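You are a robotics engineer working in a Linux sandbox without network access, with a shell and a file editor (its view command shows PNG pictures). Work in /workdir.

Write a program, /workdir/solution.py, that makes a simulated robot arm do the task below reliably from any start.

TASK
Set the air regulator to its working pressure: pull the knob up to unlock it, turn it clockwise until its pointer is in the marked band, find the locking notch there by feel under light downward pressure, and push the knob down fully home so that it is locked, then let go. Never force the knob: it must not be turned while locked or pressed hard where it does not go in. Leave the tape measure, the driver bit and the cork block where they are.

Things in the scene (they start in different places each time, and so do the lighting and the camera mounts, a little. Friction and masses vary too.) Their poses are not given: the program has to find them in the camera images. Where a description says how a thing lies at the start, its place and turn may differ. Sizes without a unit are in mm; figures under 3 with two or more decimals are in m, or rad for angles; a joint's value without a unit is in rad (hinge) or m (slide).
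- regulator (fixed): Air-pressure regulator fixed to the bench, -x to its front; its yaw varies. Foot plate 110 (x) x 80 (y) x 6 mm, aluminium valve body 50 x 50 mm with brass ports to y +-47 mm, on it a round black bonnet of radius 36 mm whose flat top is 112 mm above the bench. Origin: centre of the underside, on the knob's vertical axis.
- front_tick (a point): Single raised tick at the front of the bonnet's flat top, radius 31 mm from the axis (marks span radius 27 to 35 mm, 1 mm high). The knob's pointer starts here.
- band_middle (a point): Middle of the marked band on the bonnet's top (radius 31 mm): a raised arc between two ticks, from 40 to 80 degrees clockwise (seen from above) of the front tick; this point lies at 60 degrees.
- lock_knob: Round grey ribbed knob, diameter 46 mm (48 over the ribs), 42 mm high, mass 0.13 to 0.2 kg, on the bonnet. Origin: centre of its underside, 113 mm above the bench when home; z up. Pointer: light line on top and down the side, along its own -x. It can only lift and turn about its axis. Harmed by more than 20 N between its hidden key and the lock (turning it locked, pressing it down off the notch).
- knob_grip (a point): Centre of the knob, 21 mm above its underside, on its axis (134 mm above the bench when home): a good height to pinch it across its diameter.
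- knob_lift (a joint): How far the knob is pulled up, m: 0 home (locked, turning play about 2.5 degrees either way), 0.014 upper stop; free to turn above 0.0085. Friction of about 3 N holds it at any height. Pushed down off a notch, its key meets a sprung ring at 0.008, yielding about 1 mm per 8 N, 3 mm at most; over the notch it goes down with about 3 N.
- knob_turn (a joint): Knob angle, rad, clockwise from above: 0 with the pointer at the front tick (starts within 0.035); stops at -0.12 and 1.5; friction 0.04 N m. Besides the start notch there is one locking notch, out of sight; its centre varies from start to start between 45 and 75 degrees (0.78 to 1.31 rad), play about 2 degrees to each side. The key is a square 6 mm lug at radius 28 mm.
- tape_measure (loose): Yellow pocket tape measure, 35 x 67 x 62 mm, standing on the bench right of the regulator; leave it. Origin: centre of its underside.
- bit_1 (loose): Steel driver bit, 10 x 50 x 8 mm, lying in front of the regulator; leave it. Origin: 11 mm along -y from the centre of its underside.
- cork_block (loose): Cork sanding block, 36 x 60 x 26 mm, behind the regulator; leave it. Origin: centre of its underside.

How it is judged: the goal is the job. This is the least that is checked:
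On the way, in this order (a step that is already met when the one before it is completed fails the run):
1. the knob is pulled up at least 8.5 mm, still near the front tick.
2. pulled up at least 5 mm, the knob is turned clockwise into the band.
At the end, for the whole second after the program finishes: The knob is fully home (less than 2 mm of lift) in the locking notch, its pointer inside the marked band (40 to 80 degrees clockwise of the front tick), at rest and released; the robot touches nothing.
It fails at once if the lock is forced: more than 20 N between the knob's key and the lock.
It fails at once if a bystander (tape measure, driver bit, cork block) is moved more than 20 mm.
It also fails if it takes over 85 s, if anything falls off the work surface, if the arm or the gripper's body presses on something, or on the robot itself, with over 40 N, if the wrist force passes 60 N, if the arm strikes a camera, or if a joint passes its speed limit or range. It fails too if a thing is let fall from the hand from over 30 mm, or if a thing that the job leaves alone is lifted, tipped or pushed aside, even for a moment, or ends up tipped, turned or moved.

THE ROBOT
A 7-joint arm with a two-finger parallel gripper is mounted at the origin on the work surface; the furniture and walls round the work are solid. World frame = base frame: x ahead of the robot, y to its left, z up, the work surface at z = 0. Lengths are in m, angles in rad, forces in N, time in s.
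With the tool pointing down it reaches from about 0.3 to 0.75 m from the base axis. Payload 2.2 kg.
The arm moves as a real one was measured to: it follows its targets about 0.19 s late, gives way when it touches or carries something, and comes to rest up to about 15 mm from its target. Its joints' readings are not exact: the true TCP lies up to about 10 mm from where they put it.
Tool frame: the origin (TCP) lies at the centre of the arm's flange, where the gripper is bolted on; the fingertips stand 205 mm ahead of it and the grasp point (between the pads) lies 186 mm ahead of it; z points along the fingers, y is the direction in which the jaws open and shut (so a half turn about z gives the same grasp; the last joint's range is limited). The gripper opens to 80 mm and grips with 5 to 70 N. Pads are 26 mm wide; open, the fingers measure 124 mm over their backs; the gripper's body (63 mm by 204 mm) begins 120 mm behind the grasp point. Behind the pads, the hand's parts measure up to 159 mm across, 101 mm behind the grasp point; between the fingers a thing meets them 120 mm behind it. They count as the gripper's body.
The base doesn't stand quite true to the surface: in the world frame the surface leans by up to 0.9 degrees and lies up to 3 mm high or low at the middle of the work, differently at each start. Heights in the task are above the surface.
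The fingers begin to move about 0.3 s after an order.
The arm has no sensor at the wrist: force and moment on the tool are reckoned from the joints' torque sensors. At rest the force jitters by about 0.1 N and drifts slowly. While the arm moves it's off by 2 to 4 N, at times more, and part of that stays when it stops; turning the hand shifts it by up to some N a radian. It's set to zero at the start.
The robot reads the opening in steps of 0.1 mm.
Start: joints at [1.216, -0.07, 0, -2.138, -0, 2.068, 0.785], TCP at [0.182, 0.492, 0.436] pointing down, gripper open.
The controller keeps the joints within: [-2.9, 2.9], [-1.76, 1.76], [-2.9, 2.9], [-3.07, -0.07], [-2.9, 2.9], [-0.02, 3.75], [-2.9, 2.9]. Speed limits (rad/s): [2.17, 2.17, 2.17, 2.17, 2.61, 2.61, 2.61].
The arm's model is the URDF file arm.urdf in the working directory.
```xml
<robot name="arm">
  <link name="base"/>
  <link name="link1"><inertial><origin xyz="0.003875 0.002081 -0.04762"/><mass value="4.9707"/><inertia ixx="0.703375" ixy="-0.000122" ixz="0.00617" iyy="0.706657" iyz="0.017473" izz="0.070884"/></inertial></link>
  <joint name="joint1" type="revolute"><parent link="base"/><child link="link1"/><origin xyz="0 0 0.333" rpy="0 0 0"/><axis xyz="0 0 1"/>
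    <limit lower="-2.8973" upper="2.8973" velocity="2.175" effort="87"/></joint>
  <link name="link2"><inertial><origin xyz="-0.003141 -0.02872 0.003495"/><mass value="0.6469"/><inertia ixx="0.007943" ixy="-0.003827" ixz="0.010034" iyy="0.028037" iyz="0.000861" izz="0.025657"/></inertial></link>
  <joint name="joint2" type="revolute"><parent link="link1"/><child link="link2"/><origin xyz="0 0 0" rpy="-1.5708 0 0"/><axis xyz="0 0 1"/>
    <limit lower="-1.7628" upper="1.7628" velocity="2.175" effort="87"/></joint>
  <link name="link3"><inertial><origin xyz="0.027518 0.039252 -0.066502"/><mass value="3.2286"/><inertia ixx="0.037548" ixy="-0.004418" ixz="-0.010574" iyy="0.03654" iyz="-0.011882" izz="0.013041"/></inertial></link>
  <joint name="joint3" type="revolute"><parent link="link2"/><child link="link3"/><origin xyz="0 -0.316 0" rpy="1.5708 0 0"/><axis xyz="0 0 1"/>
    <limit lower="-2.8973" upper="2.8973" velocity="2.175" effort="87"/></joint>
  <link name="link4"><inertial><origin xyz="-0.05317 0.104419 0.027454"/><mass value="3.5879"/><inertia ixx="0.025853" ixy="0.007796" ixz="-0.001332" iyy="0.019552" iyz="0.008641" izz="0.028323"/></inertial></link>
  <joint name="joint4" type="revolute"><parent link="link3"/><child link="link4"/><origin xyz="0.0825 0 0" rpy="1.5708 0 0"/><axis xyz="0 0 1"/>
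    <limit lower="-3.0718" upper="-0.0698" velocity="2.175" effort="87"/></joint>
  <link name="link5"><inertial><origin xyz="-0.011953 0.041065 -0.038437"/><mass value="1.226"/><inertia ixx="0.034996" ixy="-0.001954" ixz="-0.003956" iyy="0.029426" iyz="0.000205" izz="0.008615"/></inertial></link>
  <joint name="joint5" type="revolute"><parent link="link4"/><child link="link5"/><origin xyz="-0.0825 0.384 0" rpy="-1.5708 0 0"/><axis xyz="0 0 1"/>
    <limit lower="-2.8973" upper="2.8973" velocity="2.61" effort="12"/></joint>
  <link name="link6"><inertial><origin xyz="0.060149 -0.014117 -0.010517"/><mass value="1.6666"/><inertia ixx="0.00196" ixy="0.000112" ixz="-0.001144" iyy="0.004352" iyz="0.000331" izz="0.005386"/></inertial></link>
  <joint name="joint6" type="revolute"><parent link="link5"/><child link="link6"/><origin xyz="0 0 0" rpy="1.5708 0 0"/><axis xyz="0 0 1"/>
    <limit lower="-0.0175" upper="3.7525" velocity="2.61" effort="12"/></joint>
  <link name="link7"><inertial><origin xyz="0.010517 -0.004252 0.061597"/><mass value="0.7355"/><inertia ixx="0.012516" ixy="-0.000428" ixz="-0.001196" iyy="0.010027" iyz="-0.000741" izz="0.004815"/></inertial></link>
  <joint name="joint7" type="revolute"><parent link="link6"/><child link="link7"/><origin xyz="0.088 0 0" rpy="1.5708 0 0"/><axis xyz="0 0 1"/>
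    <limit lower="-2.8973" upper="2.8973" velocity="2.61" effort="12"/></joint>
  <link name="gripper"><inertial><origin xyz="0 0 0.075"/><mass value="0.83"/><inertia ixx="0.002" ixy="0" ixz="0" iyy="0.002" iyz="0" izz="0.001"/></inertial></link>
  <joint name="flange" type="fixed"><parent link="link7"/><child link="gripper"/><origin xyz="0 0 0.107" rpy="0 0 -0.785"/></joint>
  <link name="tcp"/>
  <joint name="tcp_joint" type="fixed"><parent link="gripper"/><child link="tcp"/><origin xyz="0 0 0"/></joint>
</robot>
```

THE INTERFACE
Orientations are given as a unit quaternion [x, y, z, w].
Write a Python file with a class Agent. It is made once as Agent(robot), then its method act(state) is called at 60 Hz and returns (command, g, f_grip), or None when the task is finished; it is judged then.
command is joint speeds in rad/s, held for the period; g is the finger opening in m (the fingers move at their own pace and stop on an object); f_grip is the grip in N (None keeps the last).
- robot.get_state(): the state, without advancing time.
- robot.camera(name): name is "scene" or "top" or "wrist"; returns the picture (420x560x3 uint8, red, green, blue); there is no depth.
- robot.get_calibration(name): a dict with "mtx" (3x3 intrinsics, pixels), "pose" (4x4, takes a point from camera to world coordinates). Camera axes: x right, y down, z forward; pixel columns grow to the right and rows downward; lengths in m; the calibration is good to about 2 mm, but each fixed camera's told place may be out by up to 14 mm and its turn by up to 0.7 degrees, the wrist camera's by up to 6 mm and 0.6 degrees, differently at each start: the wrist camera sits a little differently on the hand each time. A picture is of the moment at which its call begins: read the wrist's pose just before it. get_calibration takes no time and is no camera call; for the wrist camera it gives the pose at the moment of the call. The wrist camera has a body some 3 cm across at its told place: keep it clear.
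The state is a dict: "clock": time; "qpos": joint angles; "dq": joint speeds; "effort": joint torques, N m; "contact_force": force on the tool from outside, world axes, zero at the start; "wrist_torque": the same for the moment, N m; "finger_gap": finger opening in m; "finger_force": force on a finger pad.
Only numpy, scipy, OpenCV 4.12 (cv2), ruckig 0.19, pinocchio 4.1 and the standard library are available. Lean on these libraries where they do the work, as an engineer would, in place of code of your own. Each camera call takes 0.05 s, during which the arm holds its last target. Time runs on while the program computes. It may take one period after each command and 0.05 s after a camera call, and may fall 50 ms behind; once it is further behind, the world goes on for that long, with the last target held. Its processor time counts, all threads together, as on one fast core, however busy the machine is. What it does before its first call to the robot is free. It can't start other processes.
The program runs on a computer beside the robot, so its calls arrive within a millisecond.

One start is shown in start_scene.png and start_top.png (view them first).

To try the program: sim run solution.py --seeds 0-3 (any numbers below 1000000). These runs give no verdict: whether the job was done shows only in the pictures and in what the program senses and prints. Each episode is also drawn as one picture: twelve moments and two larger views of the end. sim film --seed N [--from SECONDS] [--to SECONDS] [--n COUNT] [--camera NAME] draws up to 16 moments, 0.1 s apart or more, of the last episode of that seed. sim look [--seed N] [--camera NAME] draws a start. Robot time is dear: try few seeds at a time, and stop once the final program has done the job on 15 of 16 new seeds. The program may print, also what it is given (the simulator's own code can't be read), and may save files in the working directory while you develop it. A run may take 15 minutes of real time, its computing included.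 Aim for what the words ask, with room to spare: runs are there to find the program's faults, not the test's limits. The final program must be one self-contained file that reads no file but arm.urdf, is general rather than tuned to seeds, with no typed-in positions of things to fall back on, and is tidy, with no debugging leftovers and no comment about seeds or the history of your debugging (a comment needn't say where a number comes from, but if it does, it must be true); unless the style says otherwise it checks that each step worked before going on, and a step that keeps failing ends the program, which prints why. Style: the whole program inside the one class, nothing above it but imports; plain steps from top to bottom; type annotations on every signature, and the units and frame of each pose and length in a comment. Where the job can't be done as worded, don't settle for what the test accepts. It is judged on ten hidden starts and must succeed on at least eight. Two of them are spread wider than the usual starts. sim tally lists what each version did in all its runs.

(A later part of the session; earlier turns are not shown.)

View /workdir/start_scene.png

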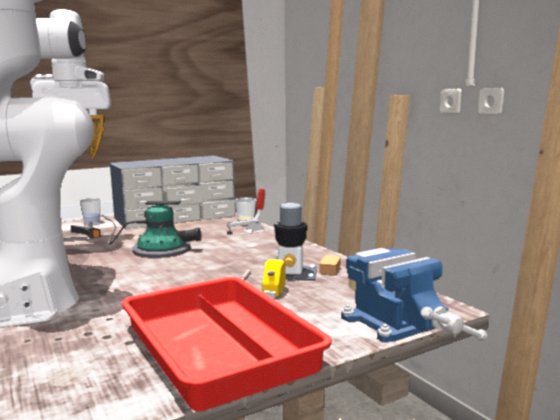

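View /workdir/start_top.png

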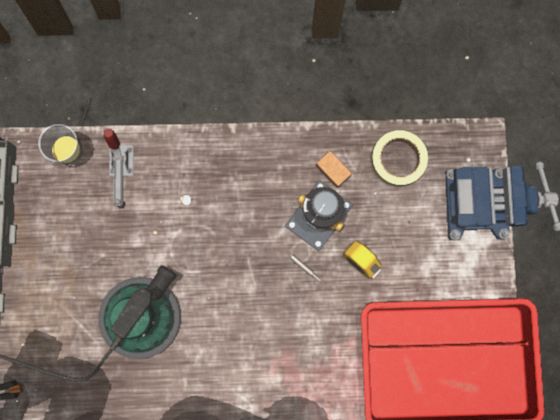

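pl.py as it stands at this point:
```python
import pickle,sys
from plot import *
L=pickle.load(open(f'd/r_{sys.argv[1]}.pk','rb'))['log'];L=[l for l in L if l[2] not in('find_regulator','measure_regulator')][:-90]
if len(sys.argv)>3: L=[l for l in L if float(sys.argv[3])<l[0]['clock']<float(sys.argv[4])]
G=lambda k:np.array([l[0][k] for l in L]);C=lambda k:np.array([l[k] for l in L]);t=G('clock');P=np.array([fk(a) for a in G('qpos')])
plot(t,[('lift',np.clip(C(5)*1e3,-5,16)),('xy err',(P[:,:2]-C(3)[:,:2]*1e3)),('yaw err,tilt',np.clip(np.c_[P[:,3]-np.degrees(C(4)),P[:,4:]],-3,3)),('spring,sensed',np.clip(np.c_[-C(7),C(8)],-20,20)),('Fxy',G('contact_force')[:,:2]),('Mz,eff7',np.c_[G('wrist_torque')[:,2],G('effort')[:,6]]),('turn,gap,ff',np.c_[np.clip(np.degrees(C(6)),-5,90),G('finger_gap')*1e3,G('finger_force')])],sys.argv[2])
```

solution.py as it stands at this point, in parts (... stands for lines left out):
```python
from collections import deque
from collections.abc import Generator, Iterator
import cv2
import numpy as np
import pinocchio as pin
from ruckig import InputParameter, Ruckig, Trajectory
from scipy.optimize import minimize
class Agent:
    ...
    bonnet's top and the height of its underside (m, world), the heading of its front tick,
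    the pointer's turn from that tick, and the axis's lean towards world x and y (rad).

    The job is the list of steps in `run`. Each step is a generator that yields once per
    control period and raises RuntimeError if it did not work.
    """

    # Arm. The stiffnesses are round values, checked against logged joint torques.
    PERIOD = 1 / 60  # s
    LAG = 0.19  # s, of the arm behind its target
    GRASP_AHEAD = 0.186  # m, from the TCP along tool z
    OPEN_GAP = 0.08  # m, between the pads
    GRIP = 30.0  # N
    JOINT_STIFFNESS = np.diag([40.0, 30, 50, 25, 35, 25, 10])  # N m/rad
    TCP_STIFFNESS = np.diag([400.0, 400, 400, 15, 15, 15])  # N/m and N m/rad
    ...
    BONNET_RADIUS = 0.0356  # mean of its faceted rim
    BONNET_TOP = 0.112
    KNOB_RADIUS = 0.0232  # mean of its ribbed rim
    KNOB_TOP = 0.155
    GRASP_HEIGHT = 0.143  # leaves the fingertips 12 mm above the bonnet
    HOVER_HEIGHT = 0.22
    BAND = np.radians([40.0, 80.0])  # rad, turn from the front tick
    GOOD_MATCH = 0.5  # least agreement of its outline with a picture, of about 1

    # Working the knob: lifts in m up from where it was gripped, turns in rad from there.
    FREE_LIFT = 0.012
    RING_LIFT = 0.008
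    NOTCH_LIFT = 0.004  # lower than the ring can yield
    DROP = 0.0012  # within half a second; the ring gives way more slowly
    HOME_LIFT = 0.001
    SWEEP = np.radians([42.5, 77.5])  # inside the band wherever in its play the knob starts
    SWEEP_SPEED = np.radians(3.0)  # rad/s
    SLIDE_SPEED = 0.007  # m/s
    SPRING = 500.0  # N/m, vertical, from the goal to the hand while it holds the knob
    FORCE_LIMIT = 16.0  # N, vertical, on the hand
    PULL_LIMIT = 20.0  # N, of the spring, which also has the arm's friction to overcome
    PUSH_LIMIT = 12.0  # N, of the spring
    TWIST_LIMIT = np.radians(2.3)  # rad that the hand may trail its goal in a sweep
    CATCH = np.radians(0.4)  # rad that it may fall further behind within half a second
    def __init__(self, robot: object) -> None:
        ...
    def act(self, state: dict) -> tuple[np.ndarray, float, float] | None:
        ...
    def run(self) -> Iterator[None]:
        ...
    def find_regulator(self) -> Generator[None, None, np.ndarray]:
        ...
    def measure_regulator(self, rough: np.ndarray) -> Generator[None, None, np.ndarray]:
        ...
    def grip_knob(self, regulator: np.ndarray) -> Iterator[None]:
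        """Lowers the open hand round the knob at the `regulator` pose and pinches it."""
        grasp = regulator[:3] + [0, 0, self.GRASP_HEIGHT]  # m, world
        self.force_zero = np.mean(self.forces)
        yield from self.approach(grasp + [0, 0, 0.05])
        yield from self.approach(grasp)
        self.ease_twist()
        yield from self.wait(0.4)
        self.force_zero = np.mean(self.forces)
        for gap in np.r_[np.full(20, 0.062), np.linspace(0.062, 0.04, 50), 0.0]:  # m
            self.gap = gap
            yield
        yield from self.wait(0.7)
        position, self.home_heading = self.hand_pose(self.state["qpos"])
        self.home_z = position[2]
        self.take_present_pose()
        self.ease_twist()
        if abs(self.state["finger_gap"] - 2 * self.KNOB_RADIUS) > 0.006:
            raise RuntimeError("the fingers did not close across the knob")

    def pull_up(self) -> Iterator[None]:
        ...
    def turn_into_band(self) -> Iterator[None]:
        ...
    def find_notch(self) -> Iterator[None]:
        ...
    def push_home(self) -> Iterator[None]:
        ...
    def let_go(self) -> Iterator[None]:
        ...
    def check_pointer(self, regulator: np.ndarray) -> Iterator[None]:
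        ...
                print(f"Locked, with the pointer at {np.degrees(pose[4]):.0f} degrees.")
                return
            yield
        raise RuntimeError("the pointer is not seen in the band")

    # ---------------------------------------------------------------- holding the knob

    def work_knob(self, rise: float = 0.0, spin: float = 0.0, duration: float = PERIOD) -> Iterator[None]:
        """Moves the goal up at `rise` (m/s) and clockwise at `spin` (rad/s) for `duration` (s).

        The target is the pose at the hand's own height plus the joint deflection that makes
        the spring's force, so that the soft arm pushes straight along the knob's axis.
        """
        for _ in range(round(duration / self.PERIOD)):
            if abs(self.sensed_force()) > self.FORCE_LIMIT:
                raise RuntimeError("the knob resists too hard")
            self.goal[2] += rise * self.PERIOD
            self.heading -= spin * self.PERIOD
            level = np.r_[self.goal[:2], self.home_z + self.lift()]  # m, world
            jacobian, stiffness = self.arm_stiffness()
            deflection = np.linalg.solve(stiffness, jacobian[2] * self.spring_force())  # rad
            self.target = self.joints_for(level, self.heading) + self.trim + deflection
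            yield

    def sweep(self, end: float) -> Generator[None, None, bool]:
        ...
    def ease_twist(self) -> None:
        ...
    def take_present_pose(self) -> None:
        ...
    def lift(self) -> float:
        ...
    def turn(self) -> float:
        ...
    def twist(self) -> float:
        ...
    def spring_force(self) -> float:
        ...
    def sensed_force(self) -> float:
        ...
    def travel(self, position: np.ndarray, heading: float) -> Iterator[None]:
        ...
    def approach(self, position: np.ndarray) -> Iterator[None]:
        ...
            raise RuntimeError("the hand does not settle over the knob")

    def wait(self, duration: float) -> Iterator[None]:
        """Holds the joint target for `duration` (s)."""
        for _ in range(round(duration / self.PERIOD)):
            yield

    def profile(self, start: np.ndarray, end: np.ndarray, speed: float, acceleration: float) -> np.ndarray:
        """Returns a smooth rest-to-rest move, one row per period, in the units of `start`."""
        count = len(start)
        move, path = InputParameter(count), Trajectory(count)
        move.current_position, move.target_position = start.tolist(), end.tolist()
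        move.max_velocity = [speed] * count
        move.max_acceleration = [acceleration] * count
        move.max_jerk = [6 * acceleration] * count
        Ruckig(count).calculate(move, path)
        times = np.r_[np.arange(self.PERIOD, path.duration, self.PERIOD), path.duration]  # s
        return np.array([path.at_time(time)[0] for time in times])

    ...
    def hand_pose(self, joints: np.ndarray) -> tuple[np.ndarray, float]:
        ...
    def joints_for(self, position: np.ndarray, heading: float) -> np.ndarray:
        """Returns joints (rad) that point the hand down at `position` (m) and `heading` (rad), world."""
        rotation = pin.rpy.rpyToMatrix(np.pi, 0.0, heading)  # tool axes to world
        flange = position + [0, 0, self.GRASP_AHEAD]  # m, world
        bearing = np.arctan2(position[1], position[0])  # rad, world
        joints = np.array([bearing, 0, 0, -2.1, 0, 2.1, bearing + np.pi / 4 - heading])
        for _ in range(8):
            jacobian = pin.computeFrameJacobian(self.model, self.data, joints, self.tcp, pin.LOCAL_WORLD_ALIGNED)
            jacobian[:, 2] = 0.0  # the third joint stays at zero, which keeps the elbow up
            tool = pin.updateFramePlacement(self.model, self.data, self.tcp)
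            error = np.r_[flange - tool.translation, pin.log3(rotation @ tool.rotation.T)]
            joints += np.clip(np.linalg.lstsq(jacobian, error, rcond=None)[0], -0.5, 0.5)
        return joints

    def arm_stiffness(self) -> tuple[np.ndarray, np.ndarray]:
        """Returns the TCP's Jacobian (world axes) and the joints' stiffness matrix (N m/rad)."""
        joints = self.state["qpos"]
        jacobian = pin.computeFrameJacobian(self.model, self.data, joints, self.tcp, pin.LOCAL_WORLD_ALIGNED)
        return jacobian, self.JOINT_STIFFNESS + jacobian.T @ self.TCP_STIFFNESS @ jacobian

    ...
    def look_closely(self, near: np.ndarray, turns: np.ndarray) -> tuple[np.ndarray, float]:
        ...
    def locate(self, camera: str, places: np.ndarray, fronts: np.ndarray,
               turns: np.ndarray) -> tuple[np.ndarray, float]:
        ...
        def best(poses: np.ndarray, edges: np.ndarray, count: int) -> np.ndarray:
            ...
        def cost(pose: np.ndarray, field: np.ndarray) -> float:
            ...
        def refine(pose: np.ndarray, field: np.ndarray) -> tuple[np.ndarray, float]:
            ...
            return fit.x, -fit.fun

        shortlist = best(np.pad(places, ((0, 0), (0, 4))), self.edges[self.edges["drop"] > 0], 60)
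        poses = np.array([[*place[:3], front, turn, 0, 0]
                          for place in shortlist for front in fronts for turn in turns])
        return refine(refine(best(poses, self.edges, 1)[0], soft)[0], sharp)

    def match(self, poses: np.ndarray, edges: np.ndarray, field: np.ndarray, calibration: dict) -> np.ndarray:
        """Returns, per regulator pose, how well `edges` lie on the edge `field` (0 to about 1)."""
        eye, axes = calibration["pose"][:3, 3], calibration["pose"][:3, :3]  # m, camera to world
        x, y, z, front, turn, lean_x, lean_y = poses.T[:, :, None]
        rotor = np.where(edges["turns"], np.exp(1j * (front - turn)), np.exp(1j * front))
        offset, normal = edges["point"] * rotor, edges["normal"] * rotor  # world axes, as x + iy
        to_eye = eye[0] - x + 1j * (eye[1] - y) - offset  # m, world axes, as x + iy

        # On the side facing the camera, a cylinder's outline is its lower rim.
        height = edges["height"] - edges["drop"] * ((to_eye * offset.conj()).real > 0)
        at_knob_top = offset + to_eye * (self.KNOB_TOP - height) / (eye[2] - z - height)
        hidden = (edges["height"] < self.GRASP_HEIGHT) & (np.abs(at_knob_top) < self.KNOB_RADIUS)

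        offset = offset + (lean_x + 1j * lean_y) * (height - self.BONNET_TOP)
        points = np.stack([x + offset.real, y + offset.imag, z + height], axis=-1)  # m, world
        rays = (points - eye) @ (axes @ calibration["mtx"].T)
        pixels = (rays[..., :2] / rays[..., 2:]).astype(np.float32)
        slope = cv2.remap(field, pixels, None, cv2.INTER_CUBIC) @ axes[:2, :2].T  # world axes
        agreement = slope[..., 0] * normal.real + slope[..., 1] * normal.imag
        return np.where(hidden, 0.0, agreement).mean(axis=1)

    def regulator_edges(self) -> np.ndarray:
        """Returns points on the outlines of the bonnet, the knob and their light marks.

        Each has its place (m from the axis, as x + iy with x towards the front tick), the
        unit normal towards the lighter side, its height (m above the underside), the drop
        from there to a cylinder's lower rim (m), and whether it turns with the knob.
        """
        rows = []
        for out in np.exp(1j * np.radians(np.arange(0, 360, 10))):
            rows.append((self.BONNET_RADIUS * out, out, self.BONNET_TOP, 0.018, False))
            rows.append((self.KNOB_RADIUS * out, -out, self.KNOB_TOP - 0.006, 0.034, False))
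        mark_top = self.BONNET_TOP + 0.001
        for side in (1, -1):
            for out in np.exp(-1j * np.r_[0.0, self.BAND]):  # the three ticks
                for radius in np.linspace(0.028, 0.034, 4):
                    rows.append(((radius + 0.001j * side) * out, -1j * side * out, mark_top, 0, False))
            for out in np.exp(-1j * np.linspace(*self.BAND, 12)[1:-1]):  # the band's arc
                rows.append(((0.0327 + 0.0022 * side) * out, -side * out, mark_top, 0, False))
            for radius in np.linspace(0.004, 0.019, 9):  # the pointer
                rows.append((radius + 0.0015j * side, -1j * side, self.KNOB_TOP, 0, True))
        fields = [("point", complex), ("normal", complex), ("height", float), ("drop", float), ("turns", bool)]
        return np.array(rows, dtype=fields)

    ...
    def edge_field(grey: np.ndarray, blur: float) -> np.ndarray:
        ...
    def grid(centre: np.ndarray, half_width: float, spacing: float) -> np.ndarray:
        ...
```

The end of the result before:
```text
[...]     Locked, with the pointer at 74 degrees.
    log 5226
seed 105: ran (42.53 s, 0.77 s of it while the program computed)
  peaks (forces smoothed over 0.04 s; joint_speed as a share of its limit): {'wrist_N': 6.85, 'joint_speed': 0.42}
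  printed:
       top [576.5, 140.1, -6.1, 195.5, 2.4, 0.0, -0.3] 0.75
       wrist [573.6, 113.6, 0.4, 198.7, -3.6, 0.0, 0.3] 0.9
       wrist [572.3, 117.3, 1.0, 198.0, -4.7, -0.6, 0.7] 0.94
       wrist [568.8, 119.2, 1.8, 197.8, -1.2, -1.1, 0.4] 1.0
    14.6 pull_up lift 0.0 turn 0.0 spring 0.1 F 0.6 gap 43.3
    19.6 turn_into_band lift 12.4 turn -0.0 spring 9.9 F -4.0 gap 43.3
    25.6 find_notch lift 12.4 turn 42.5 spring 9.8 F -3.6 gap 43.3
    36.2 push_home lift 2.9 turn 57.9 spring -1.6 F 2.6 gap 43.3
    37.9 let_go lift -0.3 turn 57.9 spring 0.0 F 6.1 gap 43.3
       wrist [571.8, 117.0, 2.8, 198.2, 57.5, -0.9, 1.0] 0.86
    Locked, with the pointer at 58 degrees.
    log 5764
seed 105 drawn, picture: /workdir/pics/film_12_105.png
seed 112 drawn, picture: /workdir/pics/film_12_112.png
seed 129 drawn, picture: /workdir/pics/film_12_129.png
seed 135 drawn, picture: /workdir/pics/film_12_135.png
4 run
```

```bash
cd /workdir; python pl.py 5469 m.png; python pl.py 5226 m2.png 37 45.5
```

View /workdir/m.png

View /workdir/m2.png

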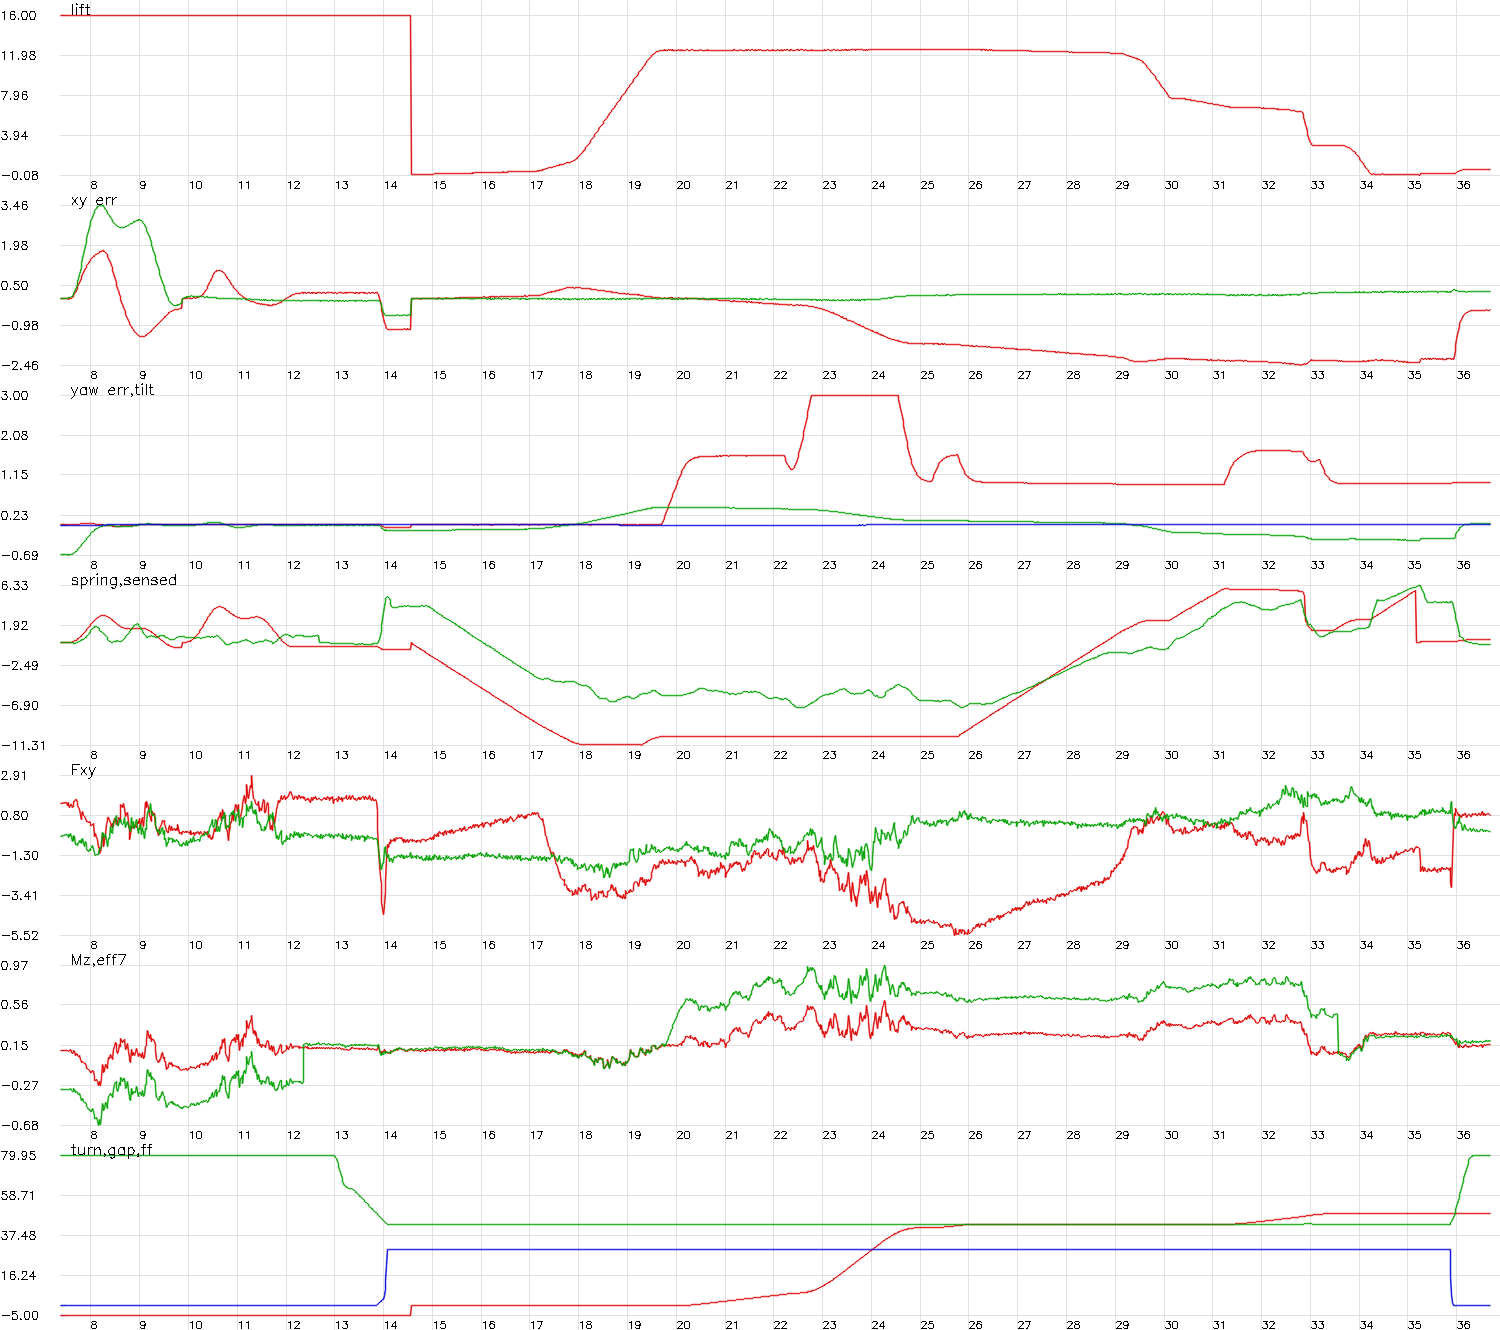

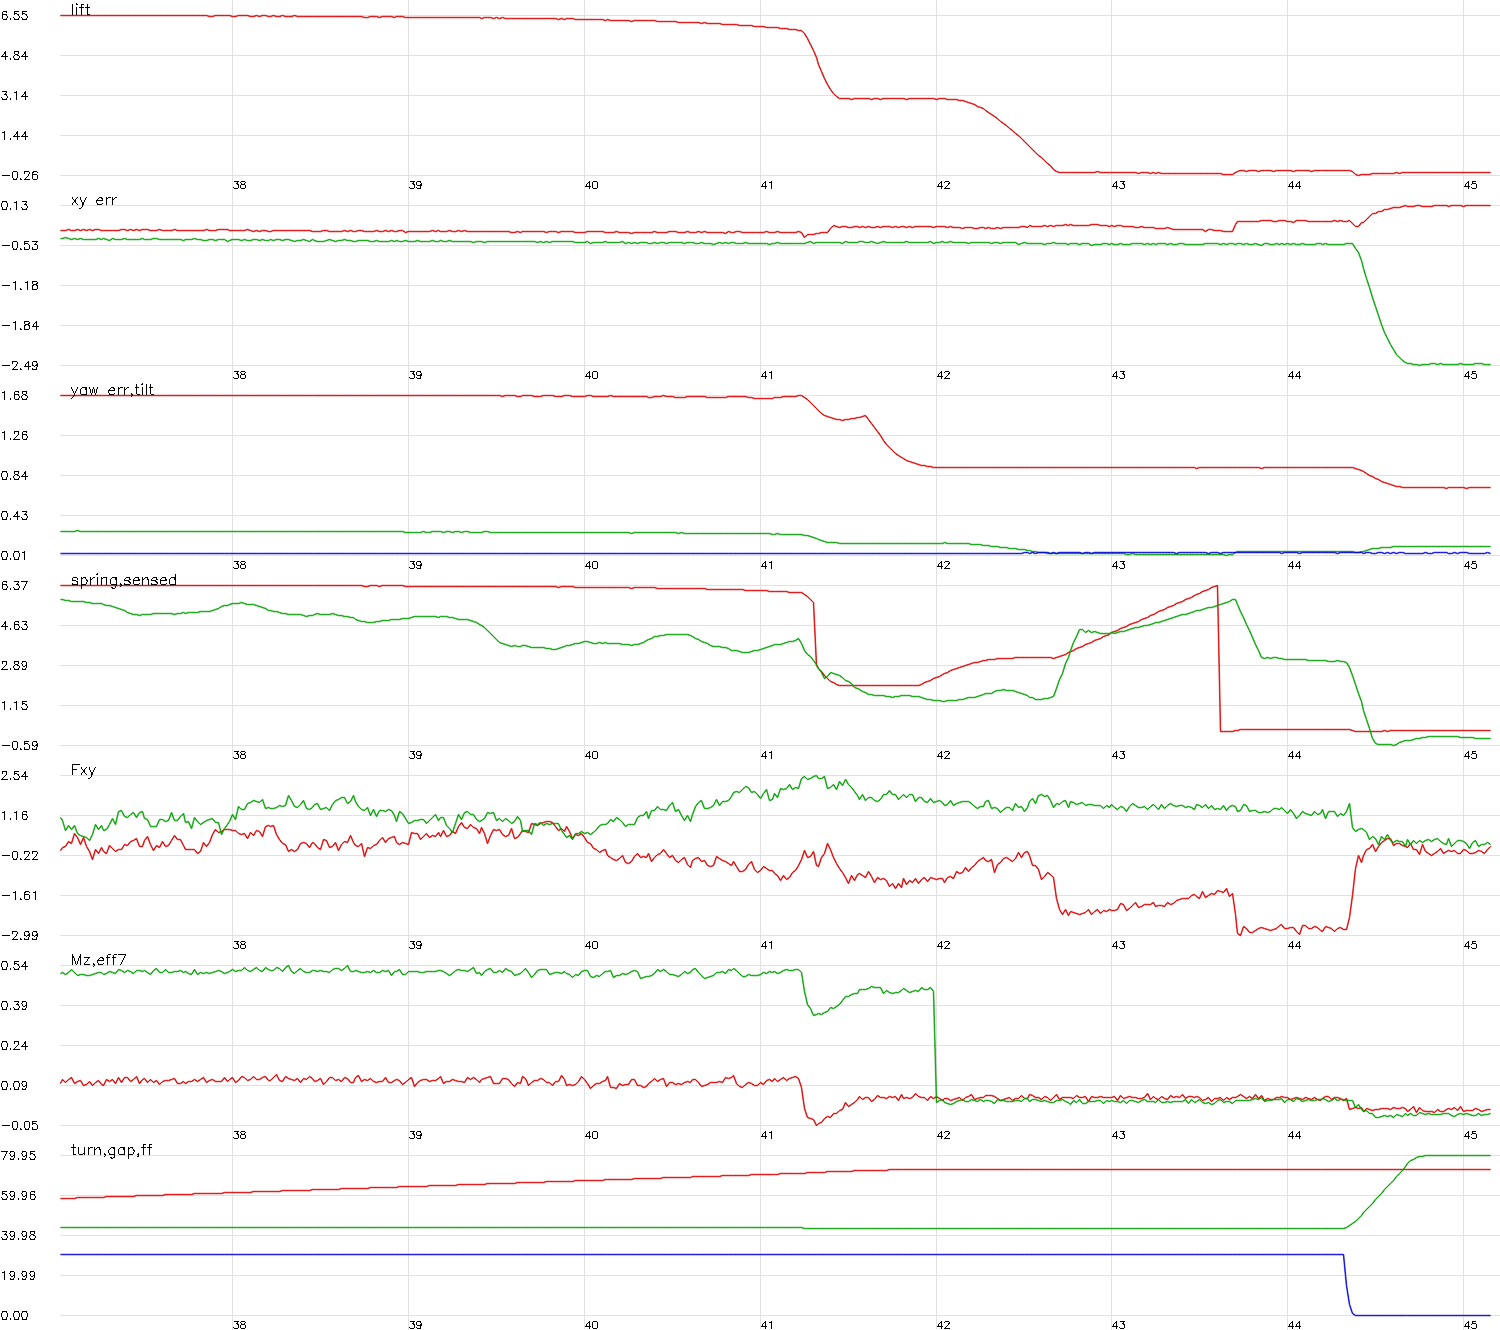

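```bash
cd /workdir; python - <<'E'
s=open('solution.py').read()
def rep(a,b):
    global s
    assert s.count(a)==1,a
    s=s.replace(a,b)
rep("# Arm. The stiffnesses are round values, checked against logged joint torques.","# Arm. The two stiffnesses together approximate how it gives way under load.")
rep("[42.5, 77.5]","[42.5, 77.0]")
rep("self.home_z = position[2]","self.home_z = position[2]  # m, world")
rep("mark_top = self.BONNET_TOP + 0.001","mark_top = self.BONNET_TOP + 0.001  # m above the underside")
rep("""        for gap in np.r_[np.full(20, 0.062), np.linspace(0.062, 0.04, 50), 0.0]:  # m
""","""        # The last of the way is slow, so that the first pad to touch centres the hand gently.
        for gap in np.r_[np.full(20, 0.062), np.linspace(0.062, 0.04, 50), 0.0]:  # m
""")
rep("def work_knob(self, rise: float = 0.0, spin: float = 0.0, duration","def work_knob(self, rise: float = 0.0, spin: float = 0.0,\n                  duration")
rep("speed: float, acceleration: float)","speed: float,\n                acceleration: float)")
rep("field: np.ndarray, calibration: dict)","field: np.ndarray,\n              calibration: dict)")
rep("""            jacobian = pin.computeFrameJacobian(self.model, self.data, joints, self.tcp, pin.LOCAL_WORLD_ALIGNED)
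""","""            jacobian = self.jacobian(joints)
""")
rep("""        joints = self.state["qpos"]
        jacobian = pin.computeFrameJacobian(self.model, self.data, joints, self.tcp, pin.LOCAL_WORLD_ALIGNED)
""","""        jacobian = self.jacobian(self.state["qpos"])
""")
rep("    def arm_stiffness(",'''    def jacobian(self, joints: np.ndarray) -> np.ndarray:
        """Returns the TCP's Jacobian (m and rad per rad, world axes) at `joints` (rad)."""
        axes = pin.LOCAL_WORLD_ALIGNED
        return pin.computeFrameJacobian(self.model, self.data, joints, self.tcp, axes)

    def arm_stiffness(''')
open('solution.py','w').write(s)
E
sed -n 1,260p solution.py; sim run solution.py --seeds 500-507
```

```text
from collections import deque
from collections.abc import Generator, Iterator

import cv2
import numpy as np
import pinocchio as pin
from ruckig import InputParameter, Ruckig, Trajectory
from scipy.optimize import minimize


class Agent:
    """Unlocks the air regulator's knob, turns it into the band and locks it there.

    Units are m, rad, s and N. Positions are in the world (base) frame unless a comment
    says otherwise. A heading is an angle about world z, anticlockwise from world x; a turn
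    is clockwise from above. The hand's position is that of its grasp point, and its heading
    is that of the tool's x axis, the side on which the wrist camera sits.

    A regulator pose is [x, y, z, front, turn, lean x, lean y]: where its axis is at the
    bonnet's top and the height of its underside (m, world), the heading of its front tick,
    the pointer's turn from that tick, and the axis's lean towards world x and y (rad).

    The job is the list of steps in `run`. Each step is a generator that yields once per
    control period and raises RuntimeError if it did not work.
    """

    # Arm. The two stiffnesses together approximate how it gives way under load.
    PERIOD = 1 / 60  # s
    LAG = 0.19  # s, of the arm behind its target
    GRASP_AHEAD = 0.186  # m, from the TCP along tool z
    OPEN_GAP = 0.08  # m, between the pads
    GRIP = 30.0  # N
    JOINT_STIFFNESS = np.diag([40.0, 30, 50, 25, 35, 25, 10])  # N m/rad
    TCP_STIFFNESS = np.diag([400.0, 400, 400, 15, 15, 15])  # N/m and N m/rad

    # Regulator: radii in m from its axis, heights in m above its underside.
    BONNET_RADIUS = 0.0356  # mean of its faceted rim
    BONNET_TOP = 0.112
    KNOB_RADIUS = 0.0232  # mean of its ribbed rim
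    KNOB_TOP = 0.155
    GRASP_HEIGHT = 0.143  # leaves the fingertips 12 mm above the bonnet
    HOVER_HEIGHT = 0.22
    BAND = np.radians([40.0, 80.0])  # rad, turn from the front tick
    GOOD_MATCH = 0.5  # least agreement of its outline with a picture, of about 1

    # Working the knob: lifts in m up from where it was gripped, turns in rad from there.
    FREE_LIFT = 0.012
    RING_LIFT = 0.008
    NOTCH_LIFT = 0.004  # lower than the ring can yield
    DROP = 0.0012  # within half a second; the ring gives way more slowly
    HOME_LIFT = 0.001
    SWEEP = np.radians([42.5, 77.0])  # inside the band wherever in its play the knob starts
    SWEEP_SPEED = np.radians(3.0)  # rad/s
    SLIDE_SPEED = 0.007  # m/s
    SPRING = 500.0  # N/m, vertical, from the goal to the hand while it holds the knob
    FORCE_LIMIT = 16.0  # N, vertical, on the hand
    PULL_LIMIT = 20.0  # N, of the spring, which also has the arm's friction to overcome
    PUSH_LIMIT = 12.0  # N, of the spring
    TWIST_LIMIT = np.radians(2.3)  # rad that the hand may trail its goal in a sweep
    CATCH = np.radians(0.4)  # rad that it may fall further behind within half a second

    def __init__(self, robot: object) -> None:
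        self.robot = robot
        self.model = pin.buildModelFromUrdf("arm.urdf")
        self.data = self.model.createData()
        self.tcp = self.model.getFrameId("tcp")
        self.edges = self.regulator_edges()
        self.state: dict = {}
        self.target = np.array(robot.get_state()["qpos"])  # rad, wanted joint target
        self.sent = self.target.copy()  # rad, the joint target that the controller holds
        self.trim = np.zeros(7)  # rad, added to the target against sag and joint friction
        self.goal, self.heading = self.hand_pose(self.target)  # m and rad, world
        self.gap = self.OPEN_GAP  # m, ordered finger opening
        self.forces: deque[float] = deque(maxlen=9)  # N, latest readings along world z
        self.force_zero = 0.0  # N, their mean with the hand free
        self.home_z = 0.0  # m, world: the hand's height on gripping the locked knob
        self.home_heading = 0.0  # rad, world: its heading at that moment
        self.steps = self.run()

    def act(self, state: dict) -> tuple[np.ndarray, float, float] | None:
        self.state = state
        self.forces.append(state["contact_force"][2])
        try:
            next(self.steps)
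        except StopIteration:
            return None
        except RuntimeError as reason:
            print(f"Stopped: {reason}.")
            return None
        speeds = np.clip((self.target - self.sent) / self.PERIOD, -1.8, 1.8)  # rad/s
        self.sent = self.sent + speeds * self.PERIOD
        return speeds, self.gap, self.GRIP

    # ---------------------------------------------------------------- the job

    def run(self) -> Iterator[None]:
        regulator = yield from self.find_regulator()
        regulator = yield from self.measure_regulator(regulator)
        try:
            yield from self.grip_knob(regulator)
            yield from self.pull_up()
            yield from self.turn_into_band()
            yield from self.find_notch()
            yield from self.push_home()
        except RuntimeError:
            yield from self.let_go()
            raise
        yield from self.let_go()
        yield from self.check_pointer(regulator)

    def find_regulator(self) -> Generator[None, None, np.ndarray]:
        """Returns a rough regulator pose, searched for over the arm's reach in the top view."""
        places = self.grid(np.zeros(3), 0.78, 0.003)  # m, world, on the bench
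        reach = np.hypot(places[:, 0], places[:, 1])  # m from the base axis
        places = places[(places[:, 0] > 0.25) & (reach > 0.3) & (reach < 0.78)]
        for _ in range(3):
            pose, match = self.locate("top", places, np.radians(np.arange(0, 360, 6)), np.zeros(1))
            if match > self.GOOD_MATCH:
                pose[2] = 0.0
                pose[3] %= 2 * np.pi
                return pose
            yield
        raise RuntimeError("the top camera does not show the regulator")

    def measure_regulator(self, rough: np.ndarray) -> Generator[None, None, np.ndarray]:
        """Returns the regulator pose as seen from the wrist, hovering over the `rough` pose.

        The camera's mounting error turns with the hand while the regulator stays put, so
        views at several headings tell the two apart. The hand ends at its grasp heading,
        with the camera over the marks as far as the last joint's range allows.
        """
        bearing = np.arctan2(rough[1], rough[0])  # rad, world, of the regulator from the base
        grasp_heading = np.clip(rough[3] - 0.25, bearing + 0.3, bearing + 3.4)  # rad, world
        for _ in range(3):
            hover = np.r_[rough[:2], self.HOVER_HEIGHT]  # m, world
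            poses, rows = [], []
            for heading in grasp_heading - np.array([1.6, 0.8, 0.0]):
                yield from self.travel(hover, heading)
                pose, match = self.look_closely(rough, np.zeros(1))
                if match > self.GOOD_MATCH:
                    cos, sin = np.cos(heading), np.sin(heading)
                    rough = pose
                    poses.append(pose)
                    rows += [[1, 0, cos, -sin], [0, 1, sin, cos]]
            if len(poses) < 2:
                continue
            seen = np.array(poses)[:, :2].ravel()  # m, world
            fit = np.linalg.lstsq(rows, seen, rcond=None)[0]  # m: axis (world), error (hand)
            if np.abs(rows @ fit - seen).max() < 0.002 and np.hypot(*fit[2:]) < 0.015:
                return np.r_[fit[:2], np.median(poses, axis=0)[2:]]
        raise RuntimeError("the wrist camera's views of the knob are unclear or disagree")

    def grip_knob(self, regulator: np.ndarray) -> Iterator[None]:
        """Lowers the open hand round the knob at the `regulator` pose and pinches it."""
        grasp = regulator[:3] + [0, 0, self.GRASP_HEIGHT]  # m, world
        self.force_zero = np.mean(self.forces)
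        yield from self.approach(grasp + [0, 0, 0.05])
        yield from self.approach(grasp)
        self.ease_twist()
        yield from self.wait(0.4)
        self.force_zero = np.mean(self.forces)
        # The last of the way is slow, so that the first pad to touch centres the hand gently.
        for gap in np.r_[np.full(20, 0.062), np.linspace(0.062, 0.04, 50), 0.0]:  # m
            self.gap = gap
            yield
        yield from self.wait(0.7)
        position, self.home_heading = self.hand_pose(self.state["qpos"])
        self.home_z = position[2]  # m, world
        self.take_present_pose()
        self.ease_twist()
        if abs(self.state["finger_gap"] - 2 * self.KNOB_RADIUS) > 0.006:
            raise RuntimeError("the fingers did not close across the knob")

    def pull_up(self) -> Iterator[None]:
        """Pulls the knob clear of the lock, stopping short of its upper stop."""
        while self.lift() < self.FREE_LIFT - self.SLIDE_SPEED * self.LAG:
            if self.spring_force() > self.PULL_LIMIT:
                raise RuntimeError("the knob does not come up")
            yield from self.work_knob(rise=self.SLIDE_SPEED)
        yield from self.work_knob(duration=0.4)

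    def turn_into_band(self) -> Iterator[None]:
        """Turns the raised knob until its pointer is just inside the band."""
        yield from self.sweep(np.radians(6.0))
        if self.turn() < np.radians(5.5):
            raise RuntimeError("the raised knob is not free to turn")
        end = self.home_heading - self.SWEEP[0]  # rad, world
        for heading in self.profile(np.array([self.heading]), np.array([end]), 0.35, 0.5)[:, 0]:
            self.heading = heading
            yield from self.work_knob()
        yield from self.work_knob(duration=0.4)
        yield from self.sweep(self.SWEEP[0])
        if self.turn() < self.SWEEP[0]:
            raise RuntimeError("the knob does not turn into the band")

    def find_notch(self) -> Iterator[None]:
        """Leans the key on the ring and turns slowly through the band until it drops."""
        while self.lift() > self.RING_LIFT + 0.001:
            if self.spring_force() < -self.PUSH_LIMIT:
                raise RuntimeError("the knob does not slide down to the ring")
            yield from self.work_knob(rise=-self.SLIDE_SPEED)
        sliding = self.spring_force()  # N that just overcomes the arm's and knob's friction

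        for end, pressure in ((self.SWEEP[1], 3.5), (self.SWEEP[0], 5.0)):  # rad, N
            while self.spring_force() > sliding - pressure:
                if self.lift() < self.NOTCH_LIFT:
                    return
                yield from self.work_knob(rise=-self.SLIDE_SPEED)
            spin = np.copysign(self.SWEEP_SPEED, end - self.turn())  # rad/s
            dropped = yield from self.sweep(end)
            if dropped:
                # The key fell at the notch's edge: ease off and move on towards its middle.
                self.goal[2] += (sliding - self.spring_force()) / self.SPRING
                yield from self.work_knob(spin=spin, duration=0.3)
                yield from self.work_knob(duration=0.3)
                return
        raise RuntimeError("no locking notch was felt in the band")

    def push_home(self) -> Iterator[None]:
        """Pushes the knob down its notch to where a few newtons more move it no further."""
        self.ease_twist()
        lifts = deque([self.RING_LIFT], maxlen=60)  # m, over the last second
        while lifts[-1] > self.HOME_LIFT or lifts[0] - lifts[-1] > 0.0005:
            if self.spring_force() < -self.PUSH_LIMIT:
                raise RuntimeError(f"the knob stops {self.lift() * 1000:.1f} mm short of home")
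            if self.lift() < -0.004:
                raise RuntimeError("the fingers slip on the knob")
            yield from self.work_knob(rise=-self.SLIDE_SPEED)
            lifts.append(self.lift())

    def let_go(self) -> Iterator[None]:
        """Takes the load off the knob, opens the fingers and lifts the hand clear."""
        self.goal[2] = self.home_z + self.lift()
        self.target = self.joints_for(self.goal, self.heading) + self.trim
        self.ease_twist()
        yield from self.wait(0.4)
        self.gap = self.OPEN_GAP
        yield from self.wait(1.2)
        if self.state["finger_gap"] < self.OPEN_GAP - 0.01:
            raise RuntimeError("the fingers do not open")
        rise = self.HOVER_HEIGHT - self.GRASP_HEIGHT  # m along world z
        yield from self.travel(self.goal + [0, 0, rise], self.heading)

    def check_pointer(self, regulator: np.ndarray) -> Iterator[None]:
        """Reads the released knob's pointer against the marks at the `regulator` pose."""
        for _ in range(3):
            pose, match = self.look_closely(regulator, np.radians(np.arange(-6, 90, 4)))
            if match > self.GOOD_MATCH and self.BAND[0] < pose[4] < self.BAND[1]:
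                print(f"Locked, with the pointer at {np.degrees(pose[4]):.0f} degrees.")
                return
            yield
        raise RuntimeError("the pointer is not seen in the band")

    # ---------------------------------------------------------------- holding the knob

    def work_knob(self, rise: float = 0.0, spin: float = 0.0,
                  duration: float = PERIOD) -> Iterator[None]:
        """Moves the goal up at `rise` (m/s) and clockwise at `spin` (rad/s) for `duration` (s).

        The target is the pose at the hand's own height plus the joint deflection that makes
seed 500: ran (41.66 s, 0.62 s of it while the program computed)
  peaks (forces smoothed over 0.04 s; joint_speed as a share of its limit): {'wrist_N': 6.48, 'joint_speed': 0.52}
  printed:
    Locked, with the pointer at 51 degrees.
seed 501: ran (48.04 s, 0.59 s of it while the program computed)
  peaks (forces smoothed over 0.04 s; joint_speed as a share of its limit): {'wrist_N': 6.92, 'joint_speed': 0.42}
  printed:
    Locked, with the pointer at 67 degrees.
seed 502: ran (46.6 s, 0.8 s of it while the program computed)
  peaks (forces smoothed over 0.04 s; joint_speed as a share of its limit): {'wrist_N': 8.31, 'joint_speed': 0.52}
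  printed:
    Locked, with the pointer at 66 degrees.
seed 503: ran (44.18 s, 0.61 s of it while the program computed)
  peaks (forces smoothed over 0.04 s; joint_speed as a share of its limit): {'wrist_N': 6.96, 'joint_speed': 0.52}
  printed:
    Locked, with the pointer at 55 degrees.
seed 504: ran (43.51 s, 0.59 s of it while the program computed)
  peaks (forces smoothed over 0.04 s; joint_speed as a share of its limit): {'wrist_N': 7.22, 'joint_speed': 0.44}
  printed:
    Locked, with the pointer at 59 degrees.
seed 505: ran (43.55 s, 0.75 s of it while the program computed)
  peaks (forces smoothed over 0.04 s; joint_speed as a share of its limit): {'wrist_N': 7.44, 'joint_speed': 0.42}
  printed:
    Locked, with the pointer at 59 degrees.
seed 506: ran (45.09 s, 0.68 s of it while the program computed)
  peaks (forces smoothed over 0.04 s; joint_speed as a share of its limit): {'wrist_N': 7.01, 'joint_speed': 0.42}
  printed:
    Locked, with the pointer at 58 degrees.
seed 507: ran (39.65 s, 0.7 s of it while the program computed)
  peaks (forces smoothed over 0.04 s; joint_speed as a share of its limit): {'wrist_N': 7.18, 'joint_speed': 0.42}
  printed:
    Locked, with the pointer at 44 degrees.
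seed 500 drawn, picture: /workdir/pics/film_20_500.png
seed 501 drawn, picture: /workdir/pics/film_20_501.png
seed 502 drawn, picture: /workdir/pics/film_20_502.png
seed 503 drawn, picture: /workdir/pics/film_20_503.png
seed 504 drawn, picture: /workdir/pics/film_20_504.png
seed 505 drawn, picture: /workdir/pics/film_20_505.png
seed 506 drawn, picture: /workdir/pics/film_20_506.png
seed 507 drawn, picture: /workdir/pics/film_20_507.png
8 run
```

```bash
cd /workdir; sim run solution.py --seeds 508-515 | grep -v drawn; sim tally; python -c "
import cv2,glob,numpy as np
o=[]
for s in range(500,516):
    i=cv2.resize(cv2.imread(glob.glob(f'pics/film_*_{s}.png')[0])[820:1000,205:385],None,fx=2.2,fy=2.2,interpolation=cv2.INTER_CUBIC);i=cv2.convertScaleAbs(i,alpha=1.5);cv2.putText(i,str(s),(5,22),0,.7,(0,255,0),2);o.append(i)
cv2.imwrite('m.png',np.vstack([np.hstack(o[i:i+4]) for i in range(0,16,4)]))"
```

View /workdir/m.png

```text
seed 508: ran (42.27 s, 0.77 s of it while the program computed)
  peaks (forces smoothed over 0.04 s; joint_speed as a share of its limit): {'wrist_N': 7.22, 'joint_speed': 0.52}
  printed:
    Locked, with the pointer at 50 degrees.
seed 509: ran (43.0 s, 0.73 s of it while the program computed)
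  peaks (forces smoothed over 0.04 s; joint_speed as a share of its limit): {'wrist_N': 7.17, 'joint_speed': 0.42}
  printed:
    Locked, with the pointer at 50 degrees.
seed 510: ran (41.88 s, 0.68 s of it while the program computed)
  peaks (forces smoothed over 0.04 s; joint_speed as a share of its limit): {'wrist_N': 7.09, 'joint_speed': 0.52}
  printed:
    Locked, with the pointer at 48 degrees.
seed 511: ran (45.33 s, 0.68 s of it while the program computed)
  peaks (forces smoothed over 0.04 s; joint_speed as a share of its limit): {'wrist_N': 7.18, 'joint_speed': 0.42}
  printed:
    Locked, with the pointer at 57 degrees.
seed 512: ran (47.31 s, 0.59 s of it while the program computed)
  peaks (forces smoothed over 0.04 s; joint_speed as a share of its limit): {'wrist_N': 6.92, 'joint_speed': 0.5}
  printed:
    Locked, with the pointer at 67 degrees.
seed 513: ran (39.74 s, 0.56 s of it while the program computed)
  peaks (forces smoothed over 0.04 s; joint_speed as a share of its limit): {'wrist_N': 6.69, 'joint_speed': 0.42}
  printed:
    Locked, with the pointer at 50 degrees.
seed 514: ran (45.81 s, 0.54 s of it while the program computed)
  peaks (forces smoothed over 0.04 s; joint_speed as a share of its limit): {'wrist_N': 7.25, 'joint_speed': 0.52}
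  printed:
    Locked, with the pointer at 60 degrees.
seed 515: ran (45.27 s, 0.67 s of it while the program computed)
  peaks (forces smoothed over 0.04 s; joint_speed as a share of its limit): {'wrist_N': 7.18, 'joint_speed': 0.43}
  printed:
    Locked, with the pointer at 64 degrees.
8 run
version 1, probe0.py: 4 runs, on seeds 0-3; peak wrist force 0 N, highest fall 0 mm, largest shift of a thing to be left alone 0 mm
version 2, probe1.py: 2 runs, on seeds 2-3; peak wrist force 2 N, highest fall 0 mm, largest shift of a thing to be left alone 0 mm
version 3, dbg.py: 2 runs, on seeds 2-3; peak wrist force 12 N, highest fall 0 mm, largest shift of a thing to be left alone 0 mm
version 4, dbg.py: 4 runs, on seeds 105,112,129,135; peak wrist force 8 N, highest fall 0 mm, largest shift of a thing to be left alone 0 mm
version 5, solution.py as it stands: 16 runs, on seeds 500-515; peak wrist force 8 N, highest fall 0 mm, largest shift of a thing to be left alone 0 mm
```

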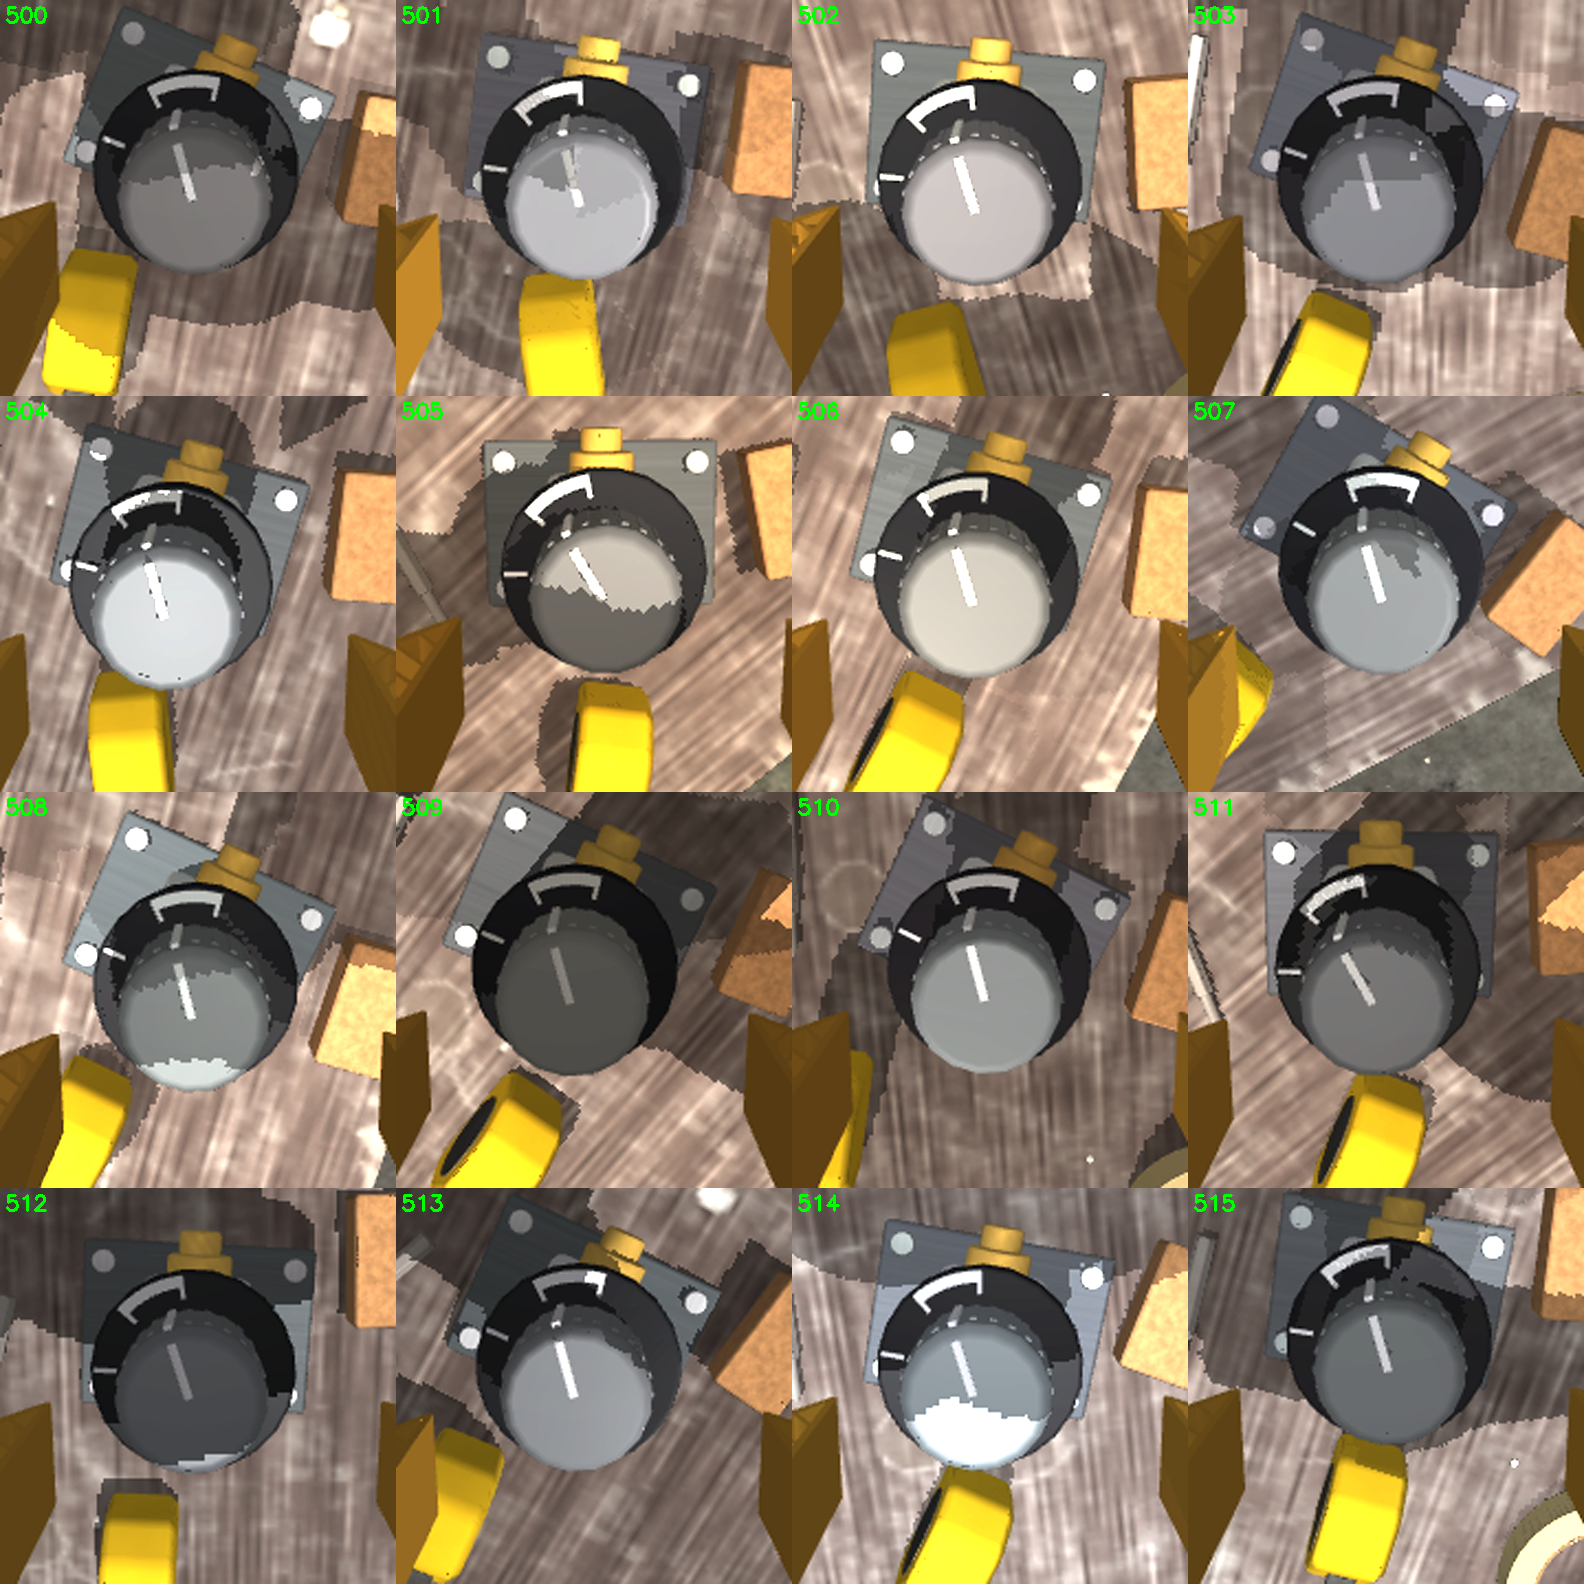

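```bash
cd /workdir; rm -rf a.py b.py v.py pl.py plot.py shape.py probe0.py probe1.py dbg.py wrap.txt m.png m2.png d tops __pycache__; ls
```

```text
arm.urdf
pics
solution.py
start_scene.png
start_top.png
```

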